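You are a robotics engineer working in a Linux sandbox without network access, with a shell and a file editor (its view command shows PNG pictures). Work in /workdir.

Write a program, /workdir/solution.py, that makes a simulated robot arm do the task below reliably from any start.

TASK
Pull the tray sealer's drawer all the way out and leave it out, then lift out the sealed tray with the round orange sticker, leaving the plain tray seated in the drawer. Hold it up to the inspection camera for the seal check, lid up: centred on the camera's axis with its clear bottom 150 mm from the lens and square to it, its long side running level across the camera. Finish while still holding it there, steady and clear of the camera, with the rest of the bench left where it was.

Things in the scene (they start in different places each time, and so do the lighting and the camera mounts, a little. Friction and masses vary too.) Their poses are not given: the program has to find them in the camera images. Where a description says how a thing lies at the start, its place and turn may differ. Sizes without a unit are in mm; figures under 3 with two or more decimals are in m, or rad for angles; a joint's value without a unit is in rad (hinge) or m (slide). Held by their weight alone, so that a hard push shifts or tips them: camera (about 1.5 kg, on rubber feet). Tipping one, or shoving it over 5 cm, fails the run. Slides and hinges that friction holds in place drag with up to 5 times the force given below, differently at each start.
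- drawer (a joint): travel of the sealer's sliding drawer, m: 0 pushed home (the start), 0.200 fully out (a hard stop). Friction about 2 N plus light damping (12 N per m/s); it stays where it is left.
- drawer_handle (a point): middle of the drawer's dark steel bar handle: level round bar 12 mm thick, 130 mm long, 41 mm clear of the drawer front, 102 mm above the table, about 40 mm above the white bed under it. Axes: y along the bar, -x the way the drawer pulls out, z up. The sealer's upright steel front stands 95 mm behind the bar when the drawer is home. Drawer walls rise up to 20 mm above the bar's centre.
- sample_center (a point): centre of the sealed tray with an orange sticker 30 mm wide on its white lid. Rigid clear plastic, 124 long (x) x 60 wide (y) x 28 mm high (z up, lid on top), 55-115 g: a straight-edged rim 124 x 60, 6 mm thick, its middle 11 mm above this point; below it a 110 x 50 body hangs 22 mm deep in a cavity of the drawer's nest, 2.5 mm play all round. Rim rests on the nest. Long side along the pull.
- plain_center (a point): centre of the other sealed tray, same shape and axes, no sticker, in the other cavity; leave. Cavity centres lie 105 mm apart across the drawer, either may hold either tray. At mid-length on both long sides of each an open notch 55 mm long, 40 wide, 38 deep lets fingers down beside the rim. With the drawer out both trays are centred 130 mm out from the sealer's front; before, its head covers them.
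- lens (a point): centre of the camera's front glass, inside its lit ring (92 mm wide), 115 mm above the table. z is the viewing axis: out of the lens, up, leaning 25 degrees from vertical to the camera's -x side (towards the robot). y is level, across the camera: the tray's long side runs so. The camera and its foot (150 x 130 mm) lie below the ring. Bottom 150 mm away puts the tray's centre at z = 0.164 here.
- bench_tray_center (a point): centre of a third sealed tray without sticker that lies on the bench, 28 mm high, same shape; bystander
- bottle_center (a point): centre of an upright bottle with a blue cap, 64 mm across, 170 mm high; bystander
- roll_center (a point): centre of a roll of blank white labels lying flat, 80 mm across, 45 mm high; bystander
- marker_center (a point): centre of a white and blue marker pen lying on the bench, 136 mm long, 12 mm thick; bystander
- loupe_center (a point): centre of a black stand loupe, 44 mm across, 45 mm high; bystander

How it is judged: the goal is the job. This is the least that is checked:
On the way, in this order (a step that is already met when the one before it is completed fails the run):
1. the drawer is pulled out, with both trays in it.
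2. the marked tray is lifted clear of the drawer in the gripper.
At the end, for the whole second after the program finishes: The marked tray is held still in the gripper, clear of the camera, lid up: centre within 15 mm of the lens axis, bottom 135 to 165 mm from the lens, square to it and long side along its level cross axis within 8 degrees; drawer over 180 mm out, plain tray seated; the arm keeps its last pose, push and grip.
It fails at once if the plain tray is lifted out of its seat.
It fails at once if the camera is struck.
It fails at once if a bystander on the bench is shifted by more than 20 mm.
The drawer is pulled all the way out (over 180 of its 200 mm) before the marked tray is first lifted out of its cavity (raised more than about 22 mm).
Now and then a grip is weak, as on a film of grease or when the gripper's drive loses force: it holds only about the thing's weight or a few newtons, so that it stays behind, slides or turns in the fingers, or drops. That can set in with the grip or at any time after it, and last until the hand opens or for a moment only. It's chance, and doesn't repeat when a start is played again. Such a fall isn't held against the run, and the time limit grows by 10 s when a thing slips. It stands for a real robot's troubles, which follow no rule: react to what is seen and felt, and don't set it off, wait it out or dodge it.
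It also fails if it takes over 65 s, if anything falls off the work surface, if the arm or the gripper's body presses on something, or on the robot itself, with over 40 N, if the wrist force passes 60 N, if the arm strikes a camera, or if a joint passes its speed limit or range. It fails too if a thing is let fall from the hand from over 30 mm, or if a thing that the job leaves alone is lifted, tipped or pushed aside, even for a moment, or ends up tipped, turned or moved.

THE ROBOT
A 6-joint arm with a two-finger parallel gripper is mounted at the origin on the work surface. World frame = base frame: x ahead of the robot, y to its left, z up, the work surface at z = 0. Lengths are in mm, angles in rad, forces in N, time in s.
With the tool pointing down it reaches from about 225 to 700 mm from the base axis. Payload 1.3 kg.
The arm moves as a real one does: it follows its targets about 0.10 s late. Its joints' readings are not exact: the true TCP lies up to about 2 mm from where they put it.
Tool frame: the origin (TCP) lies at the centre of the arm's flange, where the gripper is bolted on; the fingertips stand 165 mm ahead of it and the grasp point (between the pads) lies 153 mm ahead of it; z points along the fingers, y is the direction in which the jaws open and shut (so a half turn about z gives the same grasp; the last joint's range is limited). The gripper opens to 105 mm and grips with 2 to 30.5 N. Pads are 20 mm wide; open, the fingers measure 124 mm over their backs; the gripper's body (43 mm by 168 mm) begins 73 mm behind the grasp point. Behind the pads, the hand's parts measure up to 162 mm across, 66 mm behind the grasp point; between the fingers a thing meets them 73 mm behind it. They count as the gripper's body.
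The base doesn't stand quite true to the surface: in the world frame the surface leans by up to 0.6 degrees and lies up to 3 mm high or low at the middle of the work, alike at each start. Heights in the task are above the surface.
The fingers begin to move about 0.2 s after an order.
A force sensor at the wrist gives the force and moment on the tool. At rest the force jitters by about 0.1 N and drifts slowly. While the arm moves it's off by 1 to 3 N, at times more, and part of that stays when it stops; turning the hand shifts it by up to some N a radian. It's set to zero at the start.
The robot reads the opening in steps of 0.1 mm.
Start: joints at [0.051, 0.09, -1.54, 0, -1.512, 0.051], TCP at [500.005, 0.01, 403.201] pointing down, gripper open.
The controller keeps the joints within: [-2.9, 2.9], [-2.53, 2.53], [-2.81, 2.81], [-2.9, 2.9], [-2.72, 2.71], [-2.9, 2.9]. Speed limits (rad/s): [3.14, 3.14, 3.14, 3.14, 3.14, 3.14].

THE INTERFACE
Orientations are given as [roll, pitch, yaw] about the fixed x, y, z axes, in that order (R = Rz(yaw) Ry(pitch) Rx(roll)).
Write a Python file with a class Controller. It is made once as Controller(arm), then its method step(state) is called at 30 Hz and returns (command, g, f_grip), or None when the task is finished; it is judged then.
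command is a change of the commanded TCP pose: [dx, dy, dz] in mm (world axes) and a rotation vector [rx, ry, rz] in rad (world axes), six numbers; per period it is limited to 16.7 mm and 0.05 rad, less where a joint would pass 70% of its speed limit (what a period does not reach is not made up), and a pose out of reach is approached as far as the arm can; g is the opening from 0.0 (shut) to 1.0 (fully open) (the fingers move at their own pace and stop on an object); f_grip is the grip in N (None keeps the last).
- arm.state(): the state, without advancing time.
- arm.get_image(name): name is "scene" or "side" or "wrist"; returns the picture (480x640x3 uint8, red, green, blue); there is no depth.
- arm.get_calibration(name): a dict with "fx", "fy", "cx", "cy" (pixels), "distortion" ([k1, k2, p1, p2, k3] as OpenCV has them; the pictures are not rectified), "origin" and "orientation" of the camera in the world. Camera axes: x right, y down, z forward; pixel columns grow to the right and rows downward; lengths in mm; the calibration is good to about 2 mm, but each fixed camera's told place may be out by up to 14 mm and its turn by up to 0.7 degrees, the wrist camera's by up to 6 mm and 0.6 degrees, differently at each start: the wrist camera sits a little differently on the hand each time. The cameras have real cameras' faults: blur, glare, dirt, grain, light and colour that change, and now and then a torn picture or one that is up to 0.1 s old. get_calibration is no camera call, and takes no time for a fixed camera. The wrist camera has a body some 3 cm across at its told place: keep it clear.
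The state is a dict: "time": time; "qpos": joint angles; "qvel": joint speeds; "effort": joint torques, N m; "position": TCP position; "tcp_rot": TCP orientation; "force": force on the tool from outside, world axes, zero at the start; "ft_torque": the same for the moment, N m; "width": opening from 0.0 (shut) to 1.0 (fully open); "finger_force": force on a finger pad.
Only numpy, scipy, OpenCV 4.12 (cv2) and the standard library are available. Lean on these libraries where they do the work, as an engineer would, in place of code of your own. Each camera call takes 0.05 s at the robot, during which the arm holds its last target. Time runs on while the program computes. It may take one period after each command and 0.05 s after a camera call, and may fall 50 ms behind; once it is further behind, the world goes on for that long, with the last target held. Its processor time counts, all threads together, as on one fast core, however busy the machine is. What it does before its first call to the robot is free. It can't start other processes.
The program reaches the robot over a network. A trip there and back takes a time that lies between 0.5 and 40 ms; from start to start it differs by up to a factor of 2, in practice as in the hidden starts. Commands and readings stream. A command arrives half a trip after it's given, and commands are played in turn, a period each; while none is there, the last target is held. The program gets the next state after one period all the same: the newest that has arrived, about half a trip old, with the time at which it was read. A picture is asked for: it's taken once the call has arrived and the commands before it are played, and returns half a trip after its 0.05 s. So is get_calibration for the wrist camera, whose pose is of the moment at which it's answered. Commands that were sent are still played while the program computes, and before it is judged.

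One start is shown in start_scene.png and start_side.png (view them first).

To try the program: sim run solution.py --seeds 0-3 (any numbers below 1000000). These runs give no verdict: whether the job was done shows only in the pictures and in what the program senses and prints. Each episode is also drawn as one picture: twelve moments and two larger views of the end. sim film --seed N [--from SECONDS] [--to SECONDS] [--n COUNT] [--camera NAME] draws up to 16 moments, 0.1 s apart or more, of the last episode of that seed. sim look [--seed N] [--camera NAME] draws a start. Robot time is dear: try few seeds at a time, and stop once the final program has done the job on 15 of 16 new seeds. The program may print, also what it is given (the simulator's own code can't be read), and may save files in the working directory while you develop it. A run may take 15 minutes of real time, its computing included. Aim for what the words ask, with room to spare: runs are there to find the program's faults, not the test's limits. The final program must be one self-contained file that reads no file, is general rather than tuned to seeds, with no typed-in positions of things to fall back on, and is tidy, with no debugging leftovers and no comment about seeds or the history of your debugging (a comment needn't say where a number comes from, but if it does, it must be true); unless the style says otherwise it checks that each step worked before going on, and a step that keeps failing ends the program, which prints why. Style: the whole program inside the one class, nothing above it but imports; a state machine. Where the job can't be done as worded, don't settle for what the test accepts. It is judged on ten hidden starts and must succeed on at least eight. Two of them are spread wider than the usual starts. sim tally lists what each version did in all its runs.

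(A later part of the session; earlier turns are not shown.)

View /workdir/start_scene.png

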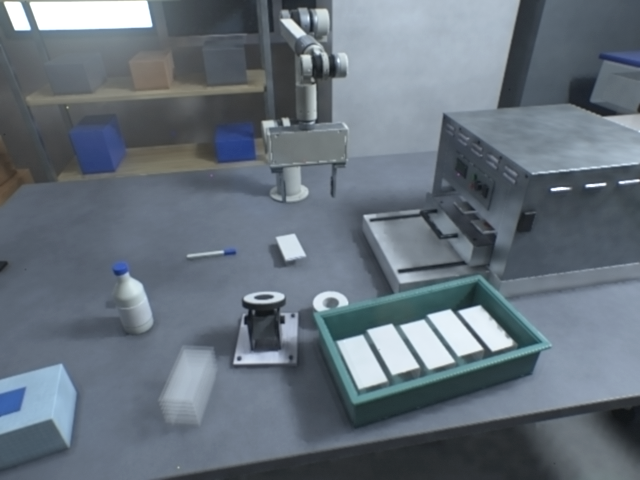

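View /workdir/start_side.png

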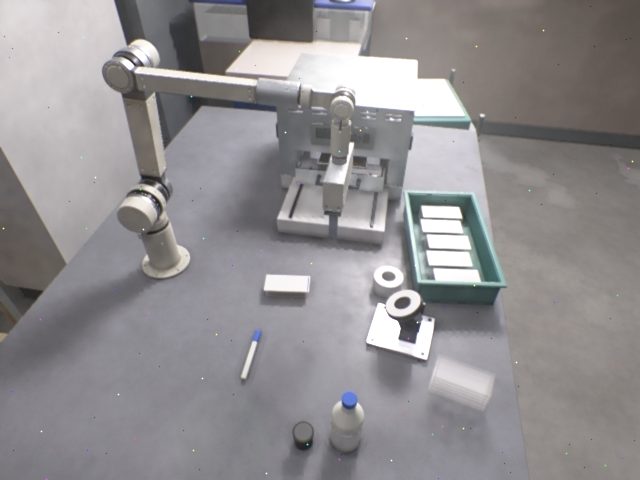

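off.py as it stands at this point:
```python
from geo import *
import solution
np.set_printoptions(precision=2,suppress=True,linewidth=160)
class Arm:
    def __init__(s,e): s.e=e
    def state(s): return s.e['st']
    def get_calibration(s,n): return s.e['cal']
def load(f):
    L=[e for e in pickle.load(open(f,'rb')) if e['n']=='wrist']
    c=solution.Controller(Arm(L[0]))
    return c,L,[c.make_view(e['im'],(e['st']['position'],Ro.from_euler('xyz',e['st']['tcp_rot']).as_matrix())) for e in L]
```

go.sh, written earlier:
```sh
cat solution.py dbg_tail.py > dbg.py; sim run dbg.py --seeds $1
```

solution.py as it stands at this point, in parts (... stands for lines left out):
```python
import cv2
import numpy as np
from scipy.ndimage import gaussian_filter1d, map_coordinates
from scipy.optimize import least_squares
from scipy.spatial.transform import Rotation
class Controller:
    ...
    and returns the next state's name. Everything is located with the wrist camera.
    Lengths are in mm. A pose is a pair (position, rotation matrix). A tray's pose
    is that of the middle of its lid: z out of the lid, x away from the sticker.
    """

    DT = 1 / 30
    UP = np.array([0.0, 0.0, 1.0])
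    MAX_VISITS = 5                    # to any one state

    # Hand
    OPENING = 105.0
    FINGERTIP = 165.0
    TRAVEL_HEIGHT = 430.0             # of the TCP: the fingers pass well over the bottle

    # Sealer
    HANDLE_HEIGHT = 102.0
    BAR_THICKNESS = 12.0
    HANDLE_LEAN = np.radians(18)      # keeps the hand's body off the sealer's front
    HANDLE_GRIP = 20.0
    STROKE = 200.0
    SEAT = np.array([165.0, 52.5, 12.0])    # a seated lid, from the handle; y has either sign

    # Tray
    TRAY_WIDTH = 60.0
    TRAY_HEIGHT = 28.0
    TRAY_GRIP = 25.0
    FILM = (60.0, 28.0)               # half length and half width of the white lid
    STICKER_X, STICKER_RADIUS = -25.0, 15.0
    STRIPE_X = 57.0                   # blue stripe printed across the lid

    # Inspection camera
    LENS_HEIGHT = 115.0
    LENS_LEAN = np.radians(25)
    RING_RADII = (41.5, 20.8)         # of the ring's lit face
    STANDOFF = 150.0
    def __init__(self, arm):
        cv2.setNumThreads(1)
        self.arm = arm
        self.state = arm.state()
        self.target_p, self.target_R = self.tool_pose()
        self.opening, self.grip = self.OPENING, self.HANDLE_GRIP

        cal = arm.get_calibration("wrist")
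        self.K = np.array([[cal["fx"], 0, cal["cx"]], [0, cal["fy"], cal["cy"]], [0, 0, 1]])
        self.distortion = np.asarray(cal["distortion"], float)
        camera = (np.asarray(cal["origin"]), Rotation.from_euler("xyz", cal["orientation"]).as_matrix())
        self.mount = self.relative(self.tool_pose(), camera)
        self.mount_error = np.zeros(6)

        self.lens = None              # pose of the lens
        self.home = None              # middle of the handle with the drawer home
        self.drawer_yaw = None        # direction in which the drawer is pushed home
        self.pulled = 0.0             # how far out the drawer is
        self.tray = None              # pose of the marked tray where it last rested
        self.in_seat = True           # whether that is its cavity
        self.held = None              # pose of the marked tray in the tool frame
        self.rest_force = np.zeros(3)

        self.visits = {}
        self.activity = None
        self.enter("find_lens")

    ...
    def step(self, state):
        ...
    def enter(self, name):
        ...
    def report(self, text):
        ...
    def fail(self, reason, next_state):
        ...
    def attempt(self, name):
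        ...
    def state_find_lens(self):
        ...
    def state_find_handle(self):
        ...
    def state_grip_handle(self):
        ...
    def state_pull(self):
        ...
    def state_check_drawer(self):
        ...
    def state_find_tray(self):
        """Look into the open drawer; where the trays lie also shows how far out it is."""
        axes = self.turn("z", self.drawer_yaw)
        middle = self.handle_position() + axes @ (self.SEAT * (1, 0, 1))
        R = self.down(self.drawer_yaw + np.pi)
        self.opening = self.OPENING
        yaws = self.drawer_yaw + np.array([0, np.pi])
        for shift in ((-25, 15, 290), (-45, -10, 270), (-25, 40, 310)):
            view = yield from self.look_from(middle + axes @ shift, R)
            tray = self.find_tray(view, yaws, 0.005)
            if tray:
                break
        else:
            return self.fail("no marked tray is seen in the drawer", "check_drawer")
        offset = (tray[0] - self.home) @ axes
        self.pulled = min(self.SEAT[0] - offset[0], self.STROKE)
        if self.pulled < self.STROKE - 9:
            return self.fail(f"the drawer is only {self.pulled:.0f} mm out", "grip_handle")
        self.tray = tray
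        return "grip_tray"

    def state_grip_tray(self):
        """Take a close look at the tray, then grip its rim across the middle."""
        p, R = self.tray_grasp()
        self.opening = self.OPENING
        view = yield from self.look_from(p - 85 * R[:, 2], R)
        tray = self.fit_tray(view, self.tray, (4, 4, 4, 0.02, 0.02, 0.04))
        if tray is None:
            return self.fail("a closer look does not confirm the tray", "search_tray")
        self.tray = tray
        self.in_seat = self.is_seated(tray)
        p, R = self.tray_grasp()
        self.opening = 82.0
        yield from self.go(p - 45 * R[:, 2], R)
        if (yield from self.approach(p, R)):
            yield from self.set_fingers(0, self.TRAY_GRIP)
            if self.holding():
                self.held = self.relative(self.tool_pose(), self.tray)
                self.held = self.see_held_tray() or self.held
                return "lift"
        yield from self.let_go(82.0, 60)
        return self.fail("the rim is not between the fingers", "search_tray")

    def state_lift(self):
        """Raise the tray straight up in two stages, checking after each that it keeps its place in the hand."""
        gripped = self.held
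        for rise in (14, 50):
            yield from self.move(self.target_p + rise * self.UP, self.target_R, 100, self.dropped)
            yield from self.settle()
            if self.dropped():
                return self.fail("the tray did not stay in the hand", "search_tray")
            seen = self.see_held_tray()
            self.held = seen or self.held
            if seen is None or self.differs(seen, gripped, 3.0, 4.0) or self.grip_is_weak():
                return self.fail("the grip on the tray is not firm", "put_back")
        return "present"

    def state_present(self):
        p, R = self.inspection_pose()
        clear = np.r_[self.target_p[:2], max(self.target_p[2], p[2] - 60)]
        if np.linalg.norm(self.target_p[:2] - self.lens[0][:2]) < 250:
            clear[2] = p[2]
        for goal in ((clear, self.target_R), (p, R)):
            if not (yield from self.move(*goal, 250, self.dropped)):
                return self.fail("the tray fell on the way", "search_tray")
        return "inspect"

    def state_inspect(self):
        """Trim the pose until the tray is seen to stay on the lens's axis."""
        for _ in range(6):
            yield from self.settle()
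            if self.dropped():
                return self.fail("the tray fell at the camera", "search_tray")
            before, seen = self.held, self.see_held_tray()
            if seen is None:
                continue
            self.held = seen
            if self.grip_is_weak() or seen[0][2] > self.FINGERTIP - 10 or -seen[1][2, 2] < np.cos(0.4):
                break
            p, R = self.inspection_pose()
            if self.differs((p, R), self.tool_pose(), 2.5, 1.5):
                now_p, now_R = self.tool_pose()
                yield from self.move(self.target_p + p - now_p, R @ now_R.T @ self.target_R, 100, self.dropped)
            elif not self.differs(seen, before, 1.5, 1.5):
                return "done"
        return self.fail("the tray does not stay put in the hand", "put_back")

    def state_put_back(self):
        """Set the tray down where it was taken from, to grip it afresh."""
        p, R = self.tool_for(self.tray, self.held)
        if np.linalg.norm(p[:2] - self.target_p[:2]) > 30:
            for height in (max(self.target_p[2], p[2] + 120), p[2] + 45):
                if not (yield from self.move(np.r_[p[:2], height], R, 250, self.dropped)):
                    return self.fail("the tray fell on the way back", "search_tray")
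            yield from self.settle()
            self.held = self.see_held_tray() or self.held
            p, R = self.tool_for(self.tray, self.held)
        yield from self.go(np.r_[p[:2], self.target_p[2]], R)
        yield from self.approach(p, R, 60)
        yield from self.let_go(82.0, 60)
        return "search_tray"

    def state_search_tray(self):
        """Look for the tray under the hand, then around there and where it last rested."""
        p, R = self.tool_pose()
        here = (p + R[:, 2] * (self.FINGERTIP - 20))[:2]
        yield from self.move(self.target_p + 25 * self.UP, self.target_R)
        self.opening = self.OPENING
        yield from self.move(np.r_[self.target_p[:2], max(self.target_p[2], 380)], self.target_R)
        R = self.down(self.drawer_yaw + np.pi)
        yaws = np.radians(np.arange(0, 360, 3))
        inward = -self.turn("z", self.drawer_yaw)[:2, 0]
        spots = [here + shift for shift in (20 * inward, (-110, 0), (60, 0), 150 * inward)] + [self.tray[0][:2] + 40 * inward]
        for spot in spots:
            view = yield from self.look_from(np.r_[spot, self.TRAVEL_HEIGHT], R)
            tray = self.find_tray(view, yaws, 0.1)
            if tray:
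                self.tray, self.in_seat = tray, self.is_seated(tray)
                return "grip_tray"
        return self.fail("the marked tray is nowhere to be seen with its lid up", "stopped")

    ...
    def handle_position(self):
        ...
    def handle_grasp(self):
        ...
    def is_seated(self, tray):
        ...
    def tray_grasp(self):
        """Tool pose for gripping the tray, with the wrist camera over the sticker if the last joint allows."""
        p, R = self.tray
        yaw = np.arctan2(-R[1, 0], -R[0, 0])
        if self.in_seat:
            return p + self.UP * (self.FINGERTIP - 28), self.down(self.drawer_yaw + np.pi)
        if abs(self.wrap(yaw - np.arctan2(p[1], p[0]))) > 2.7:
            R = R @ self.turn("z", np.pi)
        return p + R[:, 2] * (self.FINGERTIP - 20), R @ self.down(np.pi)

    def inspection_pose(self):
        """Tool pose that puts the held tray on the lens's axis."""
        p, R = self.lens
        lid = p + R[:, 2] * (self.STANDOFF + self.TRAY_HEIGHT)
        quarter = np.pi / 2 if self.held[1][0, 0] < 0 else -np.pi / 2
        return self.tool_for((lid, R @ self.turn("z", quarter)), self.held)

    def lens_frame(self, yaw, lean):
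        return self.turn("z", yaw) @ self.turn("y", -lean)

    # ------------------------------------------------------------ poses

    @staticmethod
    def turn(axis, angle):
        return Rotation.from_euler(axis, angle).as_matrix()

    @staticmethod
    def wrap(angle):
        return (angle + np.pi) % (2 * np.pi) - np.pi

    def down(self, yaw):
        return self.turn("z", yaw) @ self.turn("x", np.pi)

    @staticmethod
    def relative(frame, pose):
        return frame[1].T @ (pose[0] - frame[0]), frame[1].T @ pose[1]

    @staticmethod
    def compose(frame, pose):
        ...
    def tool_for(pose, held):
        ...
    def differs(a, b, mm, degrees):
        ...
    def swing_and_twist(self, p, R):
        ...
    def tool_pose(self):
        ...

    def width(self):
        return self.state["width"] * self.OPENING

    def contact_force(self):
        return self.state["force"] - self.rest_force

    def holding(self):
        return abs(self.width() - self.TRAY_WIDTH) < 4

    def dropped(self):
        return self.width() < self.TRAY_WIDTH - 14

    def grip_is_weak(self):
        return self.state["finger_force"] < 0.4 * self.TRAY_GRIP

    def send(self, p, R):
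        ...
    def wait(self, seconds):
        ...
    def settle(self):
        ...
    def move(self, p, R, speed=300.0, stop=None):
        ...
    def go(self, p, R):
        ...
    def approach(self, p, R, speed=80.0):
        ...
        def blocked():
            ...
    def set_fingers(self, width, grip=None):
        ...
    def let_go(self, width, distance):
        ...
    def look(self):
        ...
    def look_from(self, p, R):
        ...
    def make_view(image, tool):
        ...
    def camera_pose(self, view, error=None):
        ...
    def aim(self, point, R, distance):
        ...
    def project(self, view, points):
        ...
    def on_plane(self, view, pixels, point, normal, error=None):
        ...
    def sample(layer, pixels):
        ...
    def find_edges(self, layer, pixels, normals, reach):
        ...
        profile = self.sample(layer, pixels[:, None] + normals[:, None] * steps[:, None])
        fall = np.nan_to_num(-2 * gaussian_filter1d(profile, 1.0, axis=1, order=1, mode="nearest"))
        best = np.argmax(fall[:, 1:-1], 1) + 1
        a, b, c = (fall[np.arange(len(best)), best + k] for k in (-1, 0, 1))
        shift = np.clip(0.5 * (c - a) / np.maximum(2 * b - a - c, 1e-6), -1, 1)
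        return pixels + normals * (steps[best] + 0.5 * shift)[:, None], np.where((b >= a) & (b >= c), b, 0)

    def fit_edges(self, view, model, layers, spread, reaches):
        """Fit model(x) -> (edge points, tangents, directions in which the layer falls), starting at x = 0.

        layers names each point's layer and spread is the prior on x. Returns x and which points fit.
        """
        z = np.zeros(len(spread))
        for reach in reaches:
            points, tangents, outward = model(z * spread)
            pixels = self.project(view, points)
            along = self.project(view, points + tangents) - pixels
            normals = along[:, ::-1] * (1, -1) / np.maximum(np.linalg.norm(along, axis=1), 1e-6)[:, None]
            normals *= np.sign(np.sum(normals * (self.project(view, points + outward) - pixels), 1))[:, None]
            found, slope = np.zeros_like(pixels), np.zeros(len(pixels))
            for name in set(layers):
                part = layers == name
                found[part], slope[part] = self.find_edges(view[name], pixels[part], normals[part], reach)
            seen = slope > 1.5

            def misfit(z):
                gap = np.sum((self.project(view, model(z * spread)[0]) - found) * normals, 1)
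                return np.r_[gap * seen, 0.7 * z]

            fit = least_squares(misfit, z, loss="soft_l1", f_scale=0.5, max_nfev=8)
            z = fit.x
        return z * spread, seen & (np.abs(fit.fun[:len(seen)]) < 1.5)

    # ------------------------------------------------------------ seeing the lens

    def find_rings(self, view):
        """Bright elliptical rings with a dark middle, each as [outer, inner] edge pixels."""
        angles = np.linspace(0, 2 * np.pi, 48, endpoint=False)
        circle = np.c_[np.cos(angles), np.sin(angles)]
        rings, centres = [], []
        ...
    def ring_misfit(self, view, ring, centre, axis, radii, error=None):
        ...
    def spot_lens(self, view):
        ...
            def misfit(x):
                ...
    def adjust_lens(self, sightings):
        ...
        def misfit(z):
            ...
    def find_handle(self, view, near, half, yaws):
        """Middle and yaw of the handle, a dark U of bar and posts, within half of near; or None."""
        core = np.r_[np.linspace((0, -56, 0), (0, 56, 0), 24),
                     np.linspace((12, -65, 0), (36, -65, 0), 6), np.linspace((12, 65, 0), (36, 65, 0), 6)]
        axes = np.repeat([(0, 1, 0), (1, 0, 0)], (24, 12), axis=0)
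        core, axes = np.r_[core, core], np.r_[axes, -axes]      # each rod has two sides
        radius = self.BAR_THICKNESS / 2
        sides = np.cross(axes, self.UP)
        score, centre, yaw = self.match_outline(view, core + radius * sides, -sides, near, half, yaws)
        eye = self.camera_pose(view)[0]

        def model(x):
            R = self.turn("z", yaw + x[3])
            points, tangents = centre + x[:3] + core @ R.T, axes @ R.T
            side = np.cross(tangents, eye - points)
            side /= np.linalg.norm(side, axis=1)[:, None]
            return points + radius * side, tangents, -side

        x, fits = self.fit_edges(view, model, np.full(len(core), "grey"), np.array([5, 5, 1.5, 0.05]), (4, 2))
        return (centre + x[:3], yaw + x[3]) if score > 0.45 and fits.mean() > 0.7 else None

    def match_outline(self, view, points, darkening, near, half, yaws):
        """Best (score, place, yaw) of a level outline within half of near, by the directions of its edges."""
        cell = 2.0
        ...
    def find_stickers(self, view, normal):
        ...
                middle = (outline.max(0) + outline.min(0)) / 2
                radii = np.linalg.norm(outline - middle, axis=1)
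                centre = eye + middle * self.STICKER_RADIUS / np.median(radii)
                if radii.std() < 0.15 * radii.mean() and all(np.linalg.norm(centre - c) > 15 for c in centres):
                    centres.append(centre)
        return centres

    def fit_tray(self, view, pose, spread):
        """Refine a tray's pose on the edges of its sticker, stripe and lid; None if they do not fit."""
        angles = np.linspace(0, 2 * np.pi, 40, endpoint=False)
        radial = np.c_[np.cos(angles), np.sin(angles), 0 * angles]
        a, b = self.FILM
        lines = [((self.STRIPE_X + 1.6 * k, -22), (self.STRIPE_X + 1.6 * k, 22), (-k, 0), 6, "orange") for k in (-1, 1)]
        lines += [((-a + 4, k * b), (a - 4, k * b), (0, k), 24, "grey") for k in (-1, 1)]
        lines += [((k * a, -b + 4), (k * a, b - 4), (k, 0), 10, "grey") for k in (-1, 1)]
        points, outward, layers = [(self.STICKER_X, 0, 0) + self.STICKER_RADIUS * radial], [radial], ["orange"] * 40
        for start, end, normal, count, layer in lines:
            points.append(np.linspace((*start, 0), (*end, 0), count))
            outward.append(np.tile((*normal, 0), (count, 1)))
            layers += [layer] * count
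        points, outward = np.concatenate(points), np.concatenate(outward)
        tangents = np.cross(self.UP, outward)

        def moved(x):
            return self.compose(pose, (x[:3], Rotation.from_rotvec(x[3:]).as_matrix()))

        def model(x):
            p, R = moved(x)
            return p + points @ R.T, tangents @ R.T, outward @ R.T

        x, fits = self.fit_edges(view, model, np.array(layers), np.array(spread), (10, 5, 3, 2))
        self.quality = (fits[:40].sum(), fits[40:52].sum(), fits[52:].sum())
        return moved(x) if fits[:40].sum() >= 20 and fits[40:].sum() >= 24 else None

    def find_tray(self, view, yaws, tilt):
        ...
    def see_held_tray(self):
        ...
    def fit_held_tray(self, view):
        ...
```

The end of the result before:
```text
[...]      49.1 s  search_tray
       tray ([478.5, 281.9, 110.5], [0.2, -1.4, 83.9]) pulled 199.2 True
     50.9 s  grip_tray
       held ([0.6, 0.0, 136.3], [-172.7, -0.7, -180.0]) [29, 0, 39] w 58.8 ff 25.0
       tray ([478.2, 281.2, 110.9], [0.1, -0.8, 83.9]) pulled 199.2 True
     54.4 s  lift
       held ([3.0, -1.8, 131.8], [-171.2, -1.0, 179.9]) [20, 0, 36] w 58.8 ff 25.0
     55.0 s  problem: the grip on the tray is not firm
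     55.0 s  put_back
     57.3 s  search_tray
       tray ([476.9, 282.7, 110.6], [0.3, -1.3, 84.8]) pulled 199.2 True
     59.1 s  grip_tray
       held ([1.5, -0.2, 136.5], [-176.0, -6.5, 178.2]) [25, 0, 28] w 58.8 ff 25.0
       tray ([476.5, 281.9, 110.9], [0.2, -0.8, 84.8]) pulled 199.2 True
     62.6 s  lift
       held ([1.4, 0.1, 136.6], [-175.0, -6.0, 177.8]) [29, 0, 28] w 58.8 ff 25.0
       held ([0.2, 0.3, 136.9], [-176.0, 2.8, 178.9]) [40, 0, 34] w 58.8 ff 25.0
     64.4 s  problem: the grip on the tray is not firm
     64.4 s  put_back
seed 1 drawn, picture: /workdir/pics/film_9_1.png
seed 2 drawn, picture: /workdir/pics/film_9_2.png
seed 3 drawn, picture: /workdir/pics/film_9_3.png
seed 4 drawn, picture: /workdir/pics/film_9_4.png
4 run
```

```bash
cd /workdir; cat >> off.py <<'E'
def draw(c,v,t,col=(0,255,0),im=None):
    im=v['image'].copy() if im is None else im
    if not t: return im
    a=np.linspace(0,6.28,30);A,B=c.FILM
    P=np.r_[np.c_[-25+15*np.cos(a),15*np.sin(a),0*a],*[np.linspace(p,q,15) for p,q in (((-A,-B,0),(A,-B,0)),((-A,B,0),(A,B,0)),((-A,-B,0),(-A,B,0)),((57,-25,0),(57,25,0)))]]
    for u in c.project(v,t[0]+P@t[1].T): cv2.circle(im,tuple(np.rint(u).astype(int).tolist()),1,col,-1)
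    return im
E
python3 - <<'E'
from off import *
ims=[]
for f in sorted(glob.glob('d/r_*')):
    c,L,V=load(f);c.mount_error=L[-1]['err']
    held=(np.array([0,0,137.]),c.down(np.pi))
    H=[v for v,e in zip(V,L) if 55<e['st']['width']*105<63]
    for v in H[:2]+H[-1:]:
        ims.append(draw(c,v,c.compose(v['tool'],held)))
mont(ims,'m.png')
E
```

View /workdir/m.png

View /workdir/pics/film_9_1.png

```text
  0.0 s  find_lens
  0.0 s  find_lens
  0.0 s  find_lens
```

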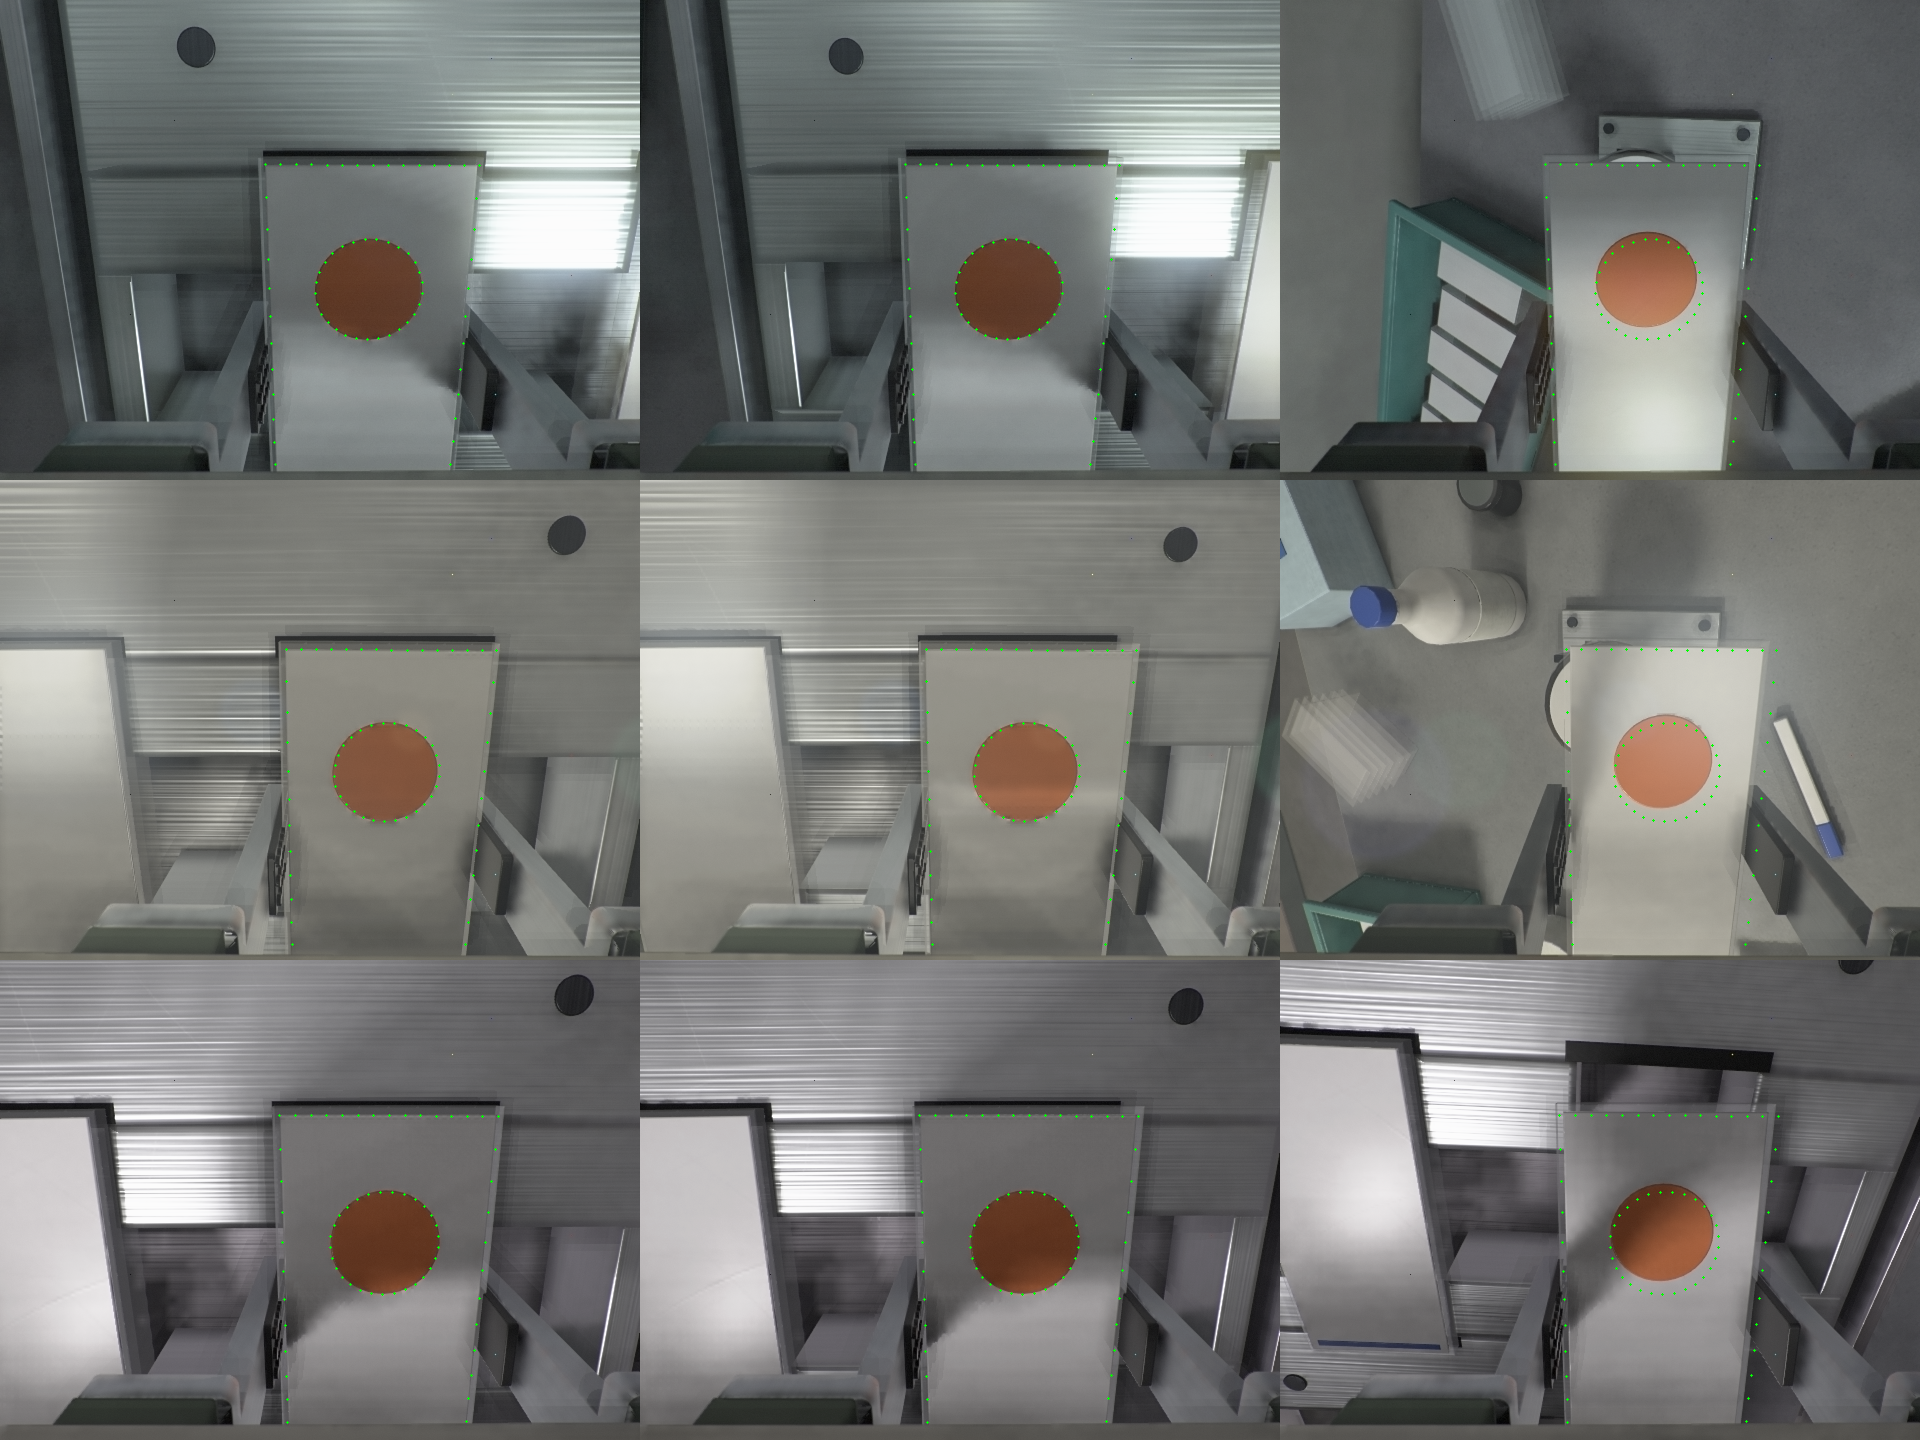

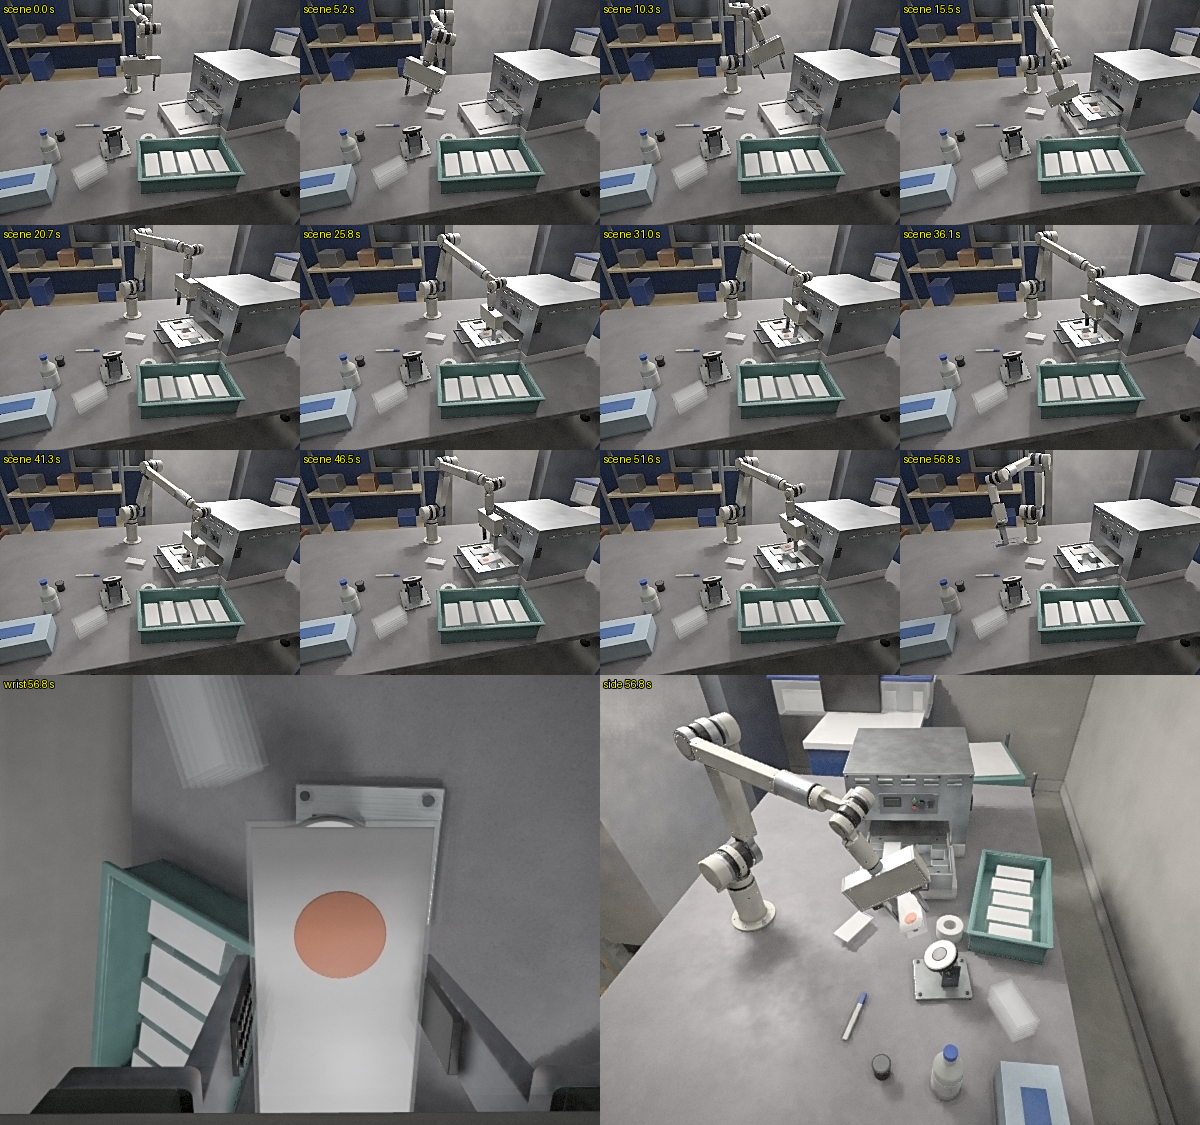

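```bash
cd /workdir; python3 - <<'E'
from off import *
a=np.linspace(0,2*np.pi,60,endpoint=False);rad=np.c_[np.cos(a),np.sin(a),0*a]
for f in sorted(glob.glob('d/r_*')):
    c,L,V=load(f);c.mount_error=L[-1]['err']
    tr=L[0]['tr']; m=(tr[:,7]>50)&(tr[:,7]<63)&(tr[:,0]>23)
    ch=np.where(m[1:]&(np.abs(np.diff(tr[:,8]))>0.5))[0]+1
    print([(round(tr[i,0],2).item(),round(tr[i,8],1).item()) for i in ch])
    for v,e in zip(V,L):
        if not 55<e['st']['width']*105<63: continue
        col=cv2.GaussianBlur(v['image'].astype('f4'),(0,0),.8)
        v['lin']=col[...,0]-col[...,2]; v['nb']=-col[...,2]
        pose=c.compose(v['tool'],(np.array([0,0,140.]),c.down(np.pi)))
        out=[]
        for lay in ('orange','lin','nb'):
            def model(x):
                p,R=c.compose(pose,(x[:3],Ro.from_rotvec(x[3:]).as_matrix()))
                return p+((-25,0,0)+15*rad)@R.T,np.cross(c.UP,rad)@R.T,rad@R.T
            x,fits=c.fit_edges(v,model,np.full(60,lay),np.array([8,2,8,.003,.15,.003]),(12,5,3))
            out+=[x[0],x[1],x[2],np.degrees(x[4]),fits.sum()]
        print(round(e['st']['time'],1),np.array(out).round(1))
E
```

```text
  0.0 s  find_lens
[(24.11, 25.0), (26.48, 0.0), (32.47, 25.0), (32.88, 4.9), (33.68, 24.9), (35.05, 0.0), (41.12, 25.0), (41.35, 3.5), (41.38, 2.9), (42.5, 25.1), (43.47, 0.0), (49.26, 25.0)]
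24.2 [ 0.2 -0.1  2.4 -0.7 60.   0.1 -0.1  2.9 -0.7 60.  -0.2 -0.2  3.7 -1.  60. ]
24.9 [ 0.3 -0.1  2.3 -0.7 60.   0.1 -0.1  2.9 -0.7 60.  -0.2 -0.2  3.7 -1.1 60. ]
32.6 [ 0.1 -0.   2.4 -0.6 60.  -0.  -0.1  2.9 -0.5 60.  -0.4 -0.2  3.8 -0.9 60. ]
33.4 [ 0.3 -0.1  1.7 -0.3 60.   0.1 -0.1  2.3 -0.1 60.  -0.3 -0.3  3.1 -0.3 60. ]
41.2 [ 0.3 -0.   2.3 -0.7 60.   0.1 -0.1  2.9 -0.8 60.  -0.2 -0.2  3.7 -0.9 60. ]
41.9 [ 0.5 -0.1  1.7 -0.2 60.   0.3 -0.1  2.2 -0.1 60.  -0.1 -0.3  3.1 -0.3 60. ]
49.4 [ 0.1  0.  -5.6  0.1 60.  -0.1  0.  -5.   0.2 60.  -0.5 -0.2 -4.1 -0.  60. ]
50.0 [ 0.1 -0.  -5.6 -0.1 60.  -0.   0.  -5.  -0.1 60.  -0.4 -0.2 -4.2 -0.1 60. ]
51.2 [ 0.1 -0.  -5.7 -0.2 60.   0.   0.  -5.1 -0.3 60.  -0.4 -0.2 -4.2 -0.1 60. ]
54.6 [-0.  -0.  -5.  -0.3 60.  -0.1 -0.1 -4.7 -0.1 60.  -0.5 -0.1 -3.8 -0.3 60. ]
55.3 [-0.  -0.  -5.1 -0.2 60.  -0.1 -0.1 -4.8  0.1 60.  -0.5 -0.1 -3.9 -0.3 60. ]
  0.0 s  find_lens
[(24.54, 25.0), (26.89, 0.2), (32.78, 27.5), (33.78, 29.8), (33.81, 31.2), (34.64, 29.7), (34.94, 30.5), (35.11, 0.0), (41.22, 29.7), (43.62, 0.0), (49.57, 25.0), (52.01, 0.5), (57.85, 25.0)]
24.7 [ 0.2 -0.4  2.3 -1.  60.   0.3 -0.4  2.4 -0.9 60.  -0.2 -0.6  3.4 -1.  60. ]
25.4 [ 0.2 -0.4  2.4 -1.  60.   0.2 -0.5  2.6 -0.9 60.  -0.2 -0.6  3.3 -0.8 59. ]
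32.9 [ 0.3 -0.5  1.7 -0.8 60.   0.3 -0.6  1.9 -0.8 60.  -0.1 -0.7  2.8 -0.8 60. ]
33.6 [ 0.3 -0.5  1.7 -0.8 60.   0.3 -0.6  1.9 -0.8 60.  -0.1 -0.7  2.7 -0.6 60. ]
41.4 [ 0.4 -0.6  1.8 -0.8 60.   0.4 -0.6  2.  -0.8 60.   0.  -0.7  2.9 -0.9 60. ]
42.2 [ 0.4 -0.6  1.9 -0.7 60.   0.4 -0.6  1.9 -0.6 60.   0.  -0.7  2.9 -0.8 60. ]
49.7 [ 0.8  0.2 -7.2  0.1 60.   0.8  0.1 -6.8  0.2 60.   0.4  0.  -5.9 -0.1 60. ]
50.4 [ 0.8  0.2 -7.1  0.  60.   0.7  0.1 -6.8  0.2 60.   0.4  0.  -5.9 -0.2 60. ]
58.0 [ 0.2  0.2 -6.5  0.  60.   0.2  0.1 -6.3  0.3 60.  -0.2  0.  -5.4 -0.1 60. ]
58.7 [ 0.2  0.1 -6.7 -0.5 60.   0.3  0.1 -6.5 -0.3 60.  -0.3 -0.  -5.4 -0.5 60. ]
59.8 [ 0.2  0.2 -6.6 -0.2 60.   0.4  0.2 -6.5  0.3 60.  -0.2  0.1 -5.4 -0.5 60. ]
64.1 [ 0.3  0.3 -6.7 -0.4 60.   0.4  0.1 -6.6  0.2 60.  -0.2  0.2 -5.4 -0.9 60. ]
64.8 [ 0.3  0.3 -6.7 -0.4 60.   0.4  0.1 -6.6  0.2 60.  -0.2  0.1 -5.4 -0.9 60. ]
  0.0 s  find_lens
[(24.08, 25.1), (26.31, 0.0), (32.34, 25.1), (37.41, 0.2), (43.23, 25.0), (45.7, 0.0), (51.47, 25.0), (53.62, 0.0), (59.38, 25.0), (61.48, 27.8), (61.52, 30.8), (61.55, 31.6), (61.58, 30.3), (61.62, 26.9), (61.65, 25.8), (61.75, 0.5)]
24.2 [-0.   0.3  2.3 -1.1 60.  -0.2  0.1  2.8 -0.9 60.  -0.4  0.1  3.6 -1.2 60. ]
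24.8 [ 0.   0.3  2.3 -1.2 60.  -0.2  0.1  2.9 -1.  60.  -0.4  0.1  3.5 -1.2 60. ]
32.5 [-0.   0.2  2.1 -1.2 60.  -0.2  0.1  2.6 -0.9 60.  -0.5  0.   3.3 -1.4 59. ]
33.3 [-0.   0.2  2.  -1.3 60.  -0.2  0.1  2.6 -0.9 60.  -0.5  0.   3.3 -1.4 59. ]
33.3 [-0.   0.2  2.1 -1.3 60.  -0.2  0.   2.6 -0.8 60.  -0.5  0.   3.3 -1.4 59. ]
34.9 [-0.   0.2  2.  -1.4 60.  -0.2  0.   2.6 -0.9 60.  -0.5  0.   3.4 -1.5 59. ]
43.4 [-0.3  0.4 -5.5  0.  60.  -0.4  0.2 -5.  -0.1 60.  -0.8  0.1 -4.2  0.2 60. ]
44.0 [-0.3  0.4 -5.5  0.  60.  -0.4  0.2 -5.  -0.  60.  -0.8  0.1 -4.2  0.1 60. ]
51.6 [-0.3  0.4 -5.5  0.1 60.  -0.4  0.2 -5.   0.1 60.  -0.8  0.2 -4.1  0.2 60. ]
52.2 [-0.3  0.3 -5.4  0.1 60.  -0.4  0.2 -5.   0.2 60.  -0.8  0.1 -4.1  0.2 60. ]
59.5 [-0.3  0.4 -5.6  0.4 60.  -0.4  0.3 -5.1  0.3 60.  -0.8  0.2 -4.3  0.4 60. ]
60.3 [-0.3  0.4 -5.7  0.3 60.  -0.4  0.2 -5.1  0.3 60.  -0.8  0.2 -4.3  0.3 60. ]
```

```bash
cd /workdir; python3 - <<'E'
s=open('solution.py').read()
def between(a,b,new):
    global s
    i=s.index(a); j=s.index(b,i) if b else len(s)
    s=s[:i]+new+s[j:]
between("    def fit_edges(","    # ------------------------------------------------------------ seeing the lens",'''    def match_edges(self, view, layer, edges, reach):
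        """Look for edges (points, tangents, directions in which the layer falls): pixels, normals, which were seen."""
        points, tangents, outward = edges
        pixels = self.project(view, points)
        along = self.project(view, points + tangents) - pixels
        normals = along[:, ::-1] * (1, -1) / np.maximum(np.linalg.norm(along, axis=1), 1e-6)[:, None]
        normals *= np.sign(np.sum(normals * (self.project(view, points + outward) - pixels), 1))[:, None]
        found, slope = self.find_edges(view[layer], pixels, normals, reach)
        return found, normals, slope > 1.5

    def fit_edges(self, view, layer, model, spread, reaches):
        """Fit the edges model(x) to a layer, with the prior x = 0 +- spread. Returns x and which points fit."""
        z = np.zeros(len(spread))
        for reach in reaches:
            found, normals, seen = self.match_edges(view, layer, model(z * spread), reach)

            def misfit(z):
                gap = np.sum((self.project(view, model(z * spread)[0]) - found) * normals, 1)
                return np.r_[gap * seen, 0.7 * z]

            fit = least_squares(misfit, z, loss="soft_l1", f_scale=0.5, max_nfev=8)
            z = fit.x
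        return z * spread, seen & (np.abs(fit.fun[:len(seen)]) < 1.5)

''')
s=s.replace('self.fit_edges(view, model, np.full(len(core), "grey"), np.array','self.fit_edges(view, "grey", model, np.array')
between("    def fit_tray(",None,'''    def place_edges(self, pose, points, outward):
        p, R = pose
        return p + points @ R.T, np.cross(self.UP, outward) @ R.T, outward @ R.T

    def fit_tray(self, view, pose, spread, need_stripe=False):
        """Refine a tray's pose on the edges of its sticker and stripe; None if they do not fit."""
        angles = np.linspace(0, 2 * np.pi, 48, endpoint=False)
        radial = np.c_[np.cos(angles), np.sin(angles), 0 * angles]
        stripe = np.linspace((self.STRIPE_X, -22, 0), (self.STRIPE_X, 22, 0), 10)
        across = np.tile((1.0, 0, 0), (10, 1))
        points = np.r_[(self.STICKER_X, 0, 0) + self.STICKER_RADIUS * radial, stripe - 1.6 * across, stripe + 1.6 * across]
        outward = np.r_[radial, across, -across]

        def moved(x):
            return self.compose(pose, (x[:3], Rotation.from_rotvec(x[3:]).as_matrix()))

        x, fits = self.fit_edges(view, "orange", lambda x: self.place_edges(moved(x), points, outward),
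                                 np.array(spread), (12, 6, 3))
        on_sticker, on_stripe = fits[:48].mean(), fits[48:].mean()
        self.quality = (fits[:48].sum(), fits[48:].sum())
        if on_sticker + 0.5 * on_stripe > 0.75 and (on_stripe > 0.4 or not need_stripe):
            return moved(x)
        return None

    def lid_support(self, view, pose):
        """How many points along the outline of the lid lie on an edge in the picture."""
        a, b = self.FILM
        corners = np.array([(a, b, 0), (-a, b, 0), (-a, -b, 0), (a, -b, 0), (a, b, 0)])
        points = np.concatenate([np.linspace(p, q, 22)[1:-1] for p, q in zip(corners, corners[1:])])
        outward = np.repeat([(0, 1, 0), (-1, 0, 0), (0, -1, 0), (1, 0, 0)], 20, axis=0)
        return self.match_edges(view, "grey", self.place_edges(pose, points, outward), 3)[2].sum()

    def find_tray(self, view, yaws, tilt):
        """Pose of the marked tray lying lid up, level within about tilt, turned by about one of the yaws; or None."""
        stripe = np.linspace((0, -22, 0), (0, 22, 0), 12) + np.arange(-14, 14.1, 1.5)[:, None, None] * (1, 0, 0)
        stripe[..., 0] += self.STRIPE_X - self.STICKER_X
        frames = self.turn("z", yaws)
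        for sticker in self.find_stickers(view, self.UP):
            places = sticker + np.einsum("kij,abj->kabi", frames, stripe)
            tint = np.nan_to_num(self.sample(view["orange"], self.project(view, places))).mean(2)
            R = frames[np.argmax(np.median(tint, 1) - tint.min(1))]
            tray = self.fit_tray(view, (sticker - self.STICKER_X * R[:, 0], R), (10, 10, 15, tilt, tilt, 0.1), True)
            if tray and -10 < tray[0][2] < 170:
                return tray
        return None

    def see_held_tray(self):
        """Pose of the gripped tray in the tool frame, or None."""
        for _ in range(2):
            view = self.look()
            tray = self.fit_held_tray(view)
            if tray:
                return self.relative(view["tool"], tray)
        return None

    def fit_held_tray(self, view):
        """Between the pads the tray can slide and pitch. Two pitches fit the sticker; the lid's outline decides."""
        spread = (8, 2, 8, 0.003, 0.15, 0.003)
        expected = self.compose(view["tool"], self.held)
        tray = self.fit_tray(view, expected, spread)
        if tray and not self.differs(tray, expected, 3.0, 4.0):
            return tray
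        candidates = [tray]
        for pitch in (0, 0.35, -0.35, 0.7, -0.7):
            R = expected[1] @ self.turn("y", pitch)
            for sticker in self.find_stickers(view, R[:, 2])[:1]:
                candidates.append(self.fit_tray(view, (sticker - self.STICKER_X * R[:, 0], R), spread))
        return max(filter(None, candidates), key=lambda pose: self.lid_support(view, pose), default=None)
''')
between("    def state_grip_tray(","    def state_search_tray(",'''    def state_grip_tray(self):
        """Take a close look at the tray, then grip its rim across the middle."""
        p, R = self.tray_grasp()
        self.opening = self.OPENING
        view = yield from self.look_from(p - 85 * R[:, 2], R)
        tray = self.fit_tray(view, self.tray, (4, 4, 4, 0.03, 0.06, 0.04))
        if tray is None:
            return self.fail("a closer look does not confirm the tray", "search_tray")
        self.tray = tray
        p, R = self.tray_grasp()
        self.opening = self.TRAY_OPENING
        yield from self.go(p - 45 * R[:, 2], R)
        if (yield from self.approach(p, R)):
            yield from self.set_fingers(0, self.TRAY_GRIP)
            if abs(self.width() - self.TRAY_WIDTH) < 4:
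                depth = self.relative(self.tool_pose(), self.tray)[0][2]
                self.held = (np.array([0, 0, depth]), R.T @ self.square_to_jaws(self.tray[1], R))
                self.held = self.see_held_tray() or self.held
                self.tray = self.compose(self.tool_pose(), self.held)
                return "lift"
        yield from self.let_go(self.TRAY_OPENING, 60)
        return self.fail("the rim is not between the fingers", "search_tray")

    def state_lift(self):
        """Raise the tray straight up in two stages, checking after each that it keeps its place in the hand."""
        gripped = self.held
        for rise in (14, 50):
            yield from self.move(self.target_p + rise * self.UP, self.target_R, 100, self.dropped)
            yield from self.settle()
            if self.dropped():
                return self.fail("the tray did not stay in the hand", "search_tray")
            seen = self.see_held_tray()
            self.held = seen or self.held
            if seen is None or self.differs(seen, gripped, 3.0, 4.0):
                return self.fail("the tray has shifted in the hand", "put_back")
            if self.grip_is_weak() and self.state["time"] < self.LAST_REGRIP:
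                return self.fail("the grip is weak", "put_back")
        return "present"

    def state_present(self):
        p, R = self.inspection_pose()
        beside_lens = np.linalg.norm(self.target_p[:2] - self.lens[0][:2]) < 250
        raised = np.r_[self.target_p[:2], max(self.target_p[2], p[2] if beside_lens else p[2] - 100)]
        for goal in ((raised, self.target_R), (p, R)):
            if not (yield from self.move(*goal, 250, self.dropped)):
                return self.fail("the tray fell on the way", "search_tray")
        return "inspect"

    def state_inspect(self):
        """Trim the pose until the tray is seen to stay on the lens's axis."""
        steady = 0
        for _ in range(8):
            yield from self.settle()
            if self.dropped():
                return self.fail("the tray fell at the camera", "search_tray")
            before, seen = self.held, self.see_held_tray()
            if seen is None:
                steady = 0
                continue
            self.held = seen
            if seen[0][2] > self.FINGERTIP - 8 or abs(seen[1][0, 2]) > 0.55:
                break
            steady = 0 if self.differs(seen, before, 1.5, 1.5) else steady + 1
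            (p, R), (now_p, now_R) = self.inspection_pose(), self.tool_pose()
            if self.differs((p, R), (now_p, now_R), 2.5, 1.5):
                yield from self.move(self.target_p + p - now_p, R @ now_R.T @ self.target_R, 100, self.dropped)
            elif steady >= 2:
                return "done"
        return self.fail("the tray does not stay put in the hand", "put_back")

    def state_put_back(self):
        """Set the tray down where it was taken from, to grip it afresh."""
        p, R = self.tool_for(self.tray, self.held)
        if np.linalg.norm(p[:2] - self.target_p[:2]) > 80:
            for height in (max(self.target_p[2], p[2] + 120), p[2] + 45):
                if not (yield from self.move(np.r_[p[:2], height], R, 250, self.dropped)):
                    return self.fail("the tray fell on the way back", "search_tray")
            yield from self.settle()
            self.held = self.see_held_tray() or self.held
            p, R = self.tool_for(self.tray, self.held)
        if self.differs((p[:2], R), (self.target_p[:2], self.target_R), 1.5, 2.0):
            yield from self.go(np.r_[p[:2], self.target_p[2] + p[2] - self.tool_for(self.tray, self.held)[0][2]], R)
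        yield from self.approach(np.r_[self.target_p[:2], p[2]], self.target_R, 60)
        yield from self.let_go(self.TRAY_OPENING, 45)
        return "grip_tray"

''')
s=s.replace("self.target_p[2] + p[2] - self.tool_for(self.tray, self.held)[0][2]]","self.target_p[2]]")
s=s.replace('''    def holding(self):
        return abs(self.width() - self.TRAY_WIDTH) < 4

''','')
s=s.replace("    TRAY_GRIP = 25.0\n","    TRAY_GRIP = 25.0\n    TRAY_OPENING = 82.0               # the fingers fit into the notches\n")
s=s.replace("    MAX_VISITS = 5                    # to any one state\n","    MAX_VISITS = 5                    # to any one state\n    LAST_REGRIP = 48.0                # s; later, a weak grip that does hold is kept\n")
s=s.replace("        self.in_seat = True           # whether that is its cavity\n","")
s=s.replace("self.tray, self.in_seat = tray, self.is_seated(tray)","self.tray = tray")
s=s.replace("if self.in_seat:","if self.is_seated(self.tray):")
s=s.replace('''    def inspection_pose(self):''','''    @staticmethod
    def square_to_jaws(tray_R, tool_R):
        """The tray's orientation once the pads have lined its long sides up with them."""
        across = tool_R[:, 1] * np.sign(tool_R[:, 1] @ tray_R[:, 1])
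        return Rotation.align_vectors([across], [tray_R[:, 1]])[0].as_matrix() @ tray_R

    def inspection_pose(self):''')
open('solution.py','w').write(s)
s=open('dbg_tail.py').read().replace("s.in_seat","s.is_seated(s.tray)")
open('dbg_tail.py','w').write(s)
E
mkdir old; mv d/r_* old; sh go.sh 1-4
```

```text
seed 1: ran (31.19 s, 0.47 s of it while the program computed)
  peaks (forces smoothed over 0.04 s; joint_speed as a share of its limit): {'wrist_N': 16.87, 'joint_speed': 0.55}
  printed:
      0.0 s  find_lens
      7.1 s  find_handle
       lens ([608.8, -164.2, 112.7], [0.0, -24.9, 10.8]) [1.1 4.1 1.7] home [465.9 284.9  99.4] 96.1
     11.3 s  grip_handle
     13.9 s  pull
     18.4 s  find_tray
       tray ([523.3, 256.4, 109.1], [0.0, -0.5, 96.4]) pulled 199.4 True
     20.8 s  grip_tray
       held ([0.2, 0.0, 135.9], [-180.0, 0.9, -180.0]) [48, 0] w 58.8 ff 25.0
       tray ([522.6, 255.3, 111.7], [0.0, -0.7, 96.1]) pulled 199.4 True
     24.3 s  lift
       held ([0.2, 0.0, 135.9], [-180.0, 0.7, -180.0]) [48, 0] w 58.8 ff 25.0
       held ([0.1, 0.0, 136.0], [-180.0, 0.8, -180.0]) [48, 0] w 58.8 ff 25.0
     26.1 s  present
     29.1 s  inspect
       held ([0.2, 0.0, 135.5], [-180.0, 1.1, -180.0]) [48, 0] w 58.8 ff 25.0
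       held ([0.2, 0.0, 135.5], [-180.0, 1.1, -180.0]) [48, 0] w 58.8 ff 25.0
     29.7 s  done
    key 136709
seed 2: ran (32.36 s, 0.4 s of it while the program computed)
  peaks (forces smoothed over 0.04 s; joint_speed as a share of its limit): {'wrist_N': 15.29, 'joint_speed': 0.57}
  printed:
      0.0 s  find_lens
      7.2 s  find_handle
       lens ([479.5, -335.6, 112.4], [-0.0, -25.1, -7.3]) [ 2.5 -1.   0.3] home [407.8 294.3  98.8] 83.8
     11.8 s  grip_handle
     14.5 s  pull
     18.9 s  find_tray
       tray ([351.9, 265.4, 109.7], [-0.0, -0.2, 83.4]) pulled 199.7 True
     21.2 s  grip_tray
       held ([-0.0, -0.5, 136.5], [-180.0, 0.9, 180.0]) [48, 0] w 58.8 ff 25.0
       tray ([352.5, 264.5, 112.2], [0.0, -0.7, 83.8]) pulled 199.7 True
     24.7 s  lift
       held ([0.0, -0.5, 136.5], [-180.0, 0.8, 180.0]) [48, 0] w 58.8 ff 25.0
       held ([0.0, -0.5, 136.5], [-180.0, 0.8, 180.0]) [48, 0] w 58.8 ff 25.0
     26.5 s  present
     30.2 s  inspect
       held ([-0.0, -0.4, 136.8], [-179.9, 0.8, 180.0]) [48, 0] w 58.8 ff 25.0
       held ([-0.0, -0.4, 136.8], [-179.8, 0.8, 180.0]) [48, 0] w 58.8 ff 25.0
     30.9 s  done
    key 137767
seed 3: ran (31.22 s, 0.22 s of it while the program computed)
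  peaks (forces smoothed over 0.04 s; joint_speed as a share of its limit): {'wrist_N': 18.63, 'joint_speed': 0.54}
  printed:
      0.0 s  find_lens
      6.9 s  find_handle
       lens ([538.4, -257.4, 112.8], [0.0, -25.0, -19.9]) [-1.1  0.4  3.9] home [495.6 307.6  98.6] 90.8
     11.1 s  grip_handle
     13.7 s  pull
     18.3 s  find_tray
       tray ([443.0, 272.2, 108.3], [-0.0, -0.8, 90.9]) pulled 199.7 True
     20.6 s  grip_tray
       held ([0.3, 0.6, 136.2], [-180.0, 1.2, -180.0]) [48, 0] w 58.8 ff 25.0
       tray ([442.4, 270.8, 111.2], [0.0, -1.0, 90.8]) pulled 199.7 True
     24.1 s  lift
       held ([0.3, 0.6, 136.2], [-180.0, 1.2, -180.0]) [48, 0] w 58.8 ff 25.0
       held ([0.3, 0.6, 136.2], [-180.0, 1.2, -180.0]) [48, 0] w 58.8 ff 25.0
     25.9 s  present
     29.1 s  inspect
       held ([0.4, 0.6, 136.1], [-179.9, 1.2, -180.0]) [48, 0] w 58.8 ff 25.0
       held ([0.4, 0.6, 136.1], [-179.9, 1.2, -180.0]) [48, 0] w 58.8 ff 25.0
     29.7 s  done
    key 137950
seed 4: ran (34.31 s, 0.35 s of it while the program computed)
  peaks (forces smoothed over 0.04 s; joint_speed as a share of its limit): {'wrist_N': 17.92, 'joint_speed': 0.56}
  printed:
      0.0 s  find_lens
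     10.0 s  find_handle
       lens ([651.8, -190.0, 112.0], [-0.0, -24.8, 8.4]) [-1.4  0.  -3.6] home [427.7 318.4  99.5] 84.1
     14.3 s  grip_handle
     16.9 s  pull
     21.3 s  find_tray
       tray ([476.8, 279.9, 108.5], [0.0, -1.0, 84.4]) pulled 198.2 True
     23.6 s  grip_tray
       held ([0.6, 0.1, 135.7], [-180.0, 1.5, -180.0]) [48, 0] w 58.8 ff 25.0
       tray ([475.7, 278.0, 111.6], [0.0, -1.3, 84.1]) pulled 198.2 True
     27.2 s  lift
       held ([0.3, 0.1, 138.0], [-180.0, 1.8, -180.0]) [48, 0] w 58.8 ff 25.0
       held ([0.3, 0.1, 138.0], [-180.0, 1.9, -180.0]) [48, 0] w 58.8 ff 25.0
     28.9 s  present
     32.1 s  inspect
       held ([0.5, 0.1, 137.6], [-180.0, 1.4, -180.0]) [48, 0] w 58.8 ff 25.0
       held ([0.5, 0.1, 137.6], [-180.0, 1.4, -180.0]) [48, 0] w 58.8 ff 25.0
     32.8 s  done
    key 137624
seed 1 drawn, picture: /workdir/pics/film_13_1.png
seed 2 drawn, picture: /workdir/pics/film_13_2.png
seed 3 drawn, picture: /workdir/pics/film_13_3.png
seed 4 drawn, picture: /workdir/pics/film_13_4.png
4 run
```

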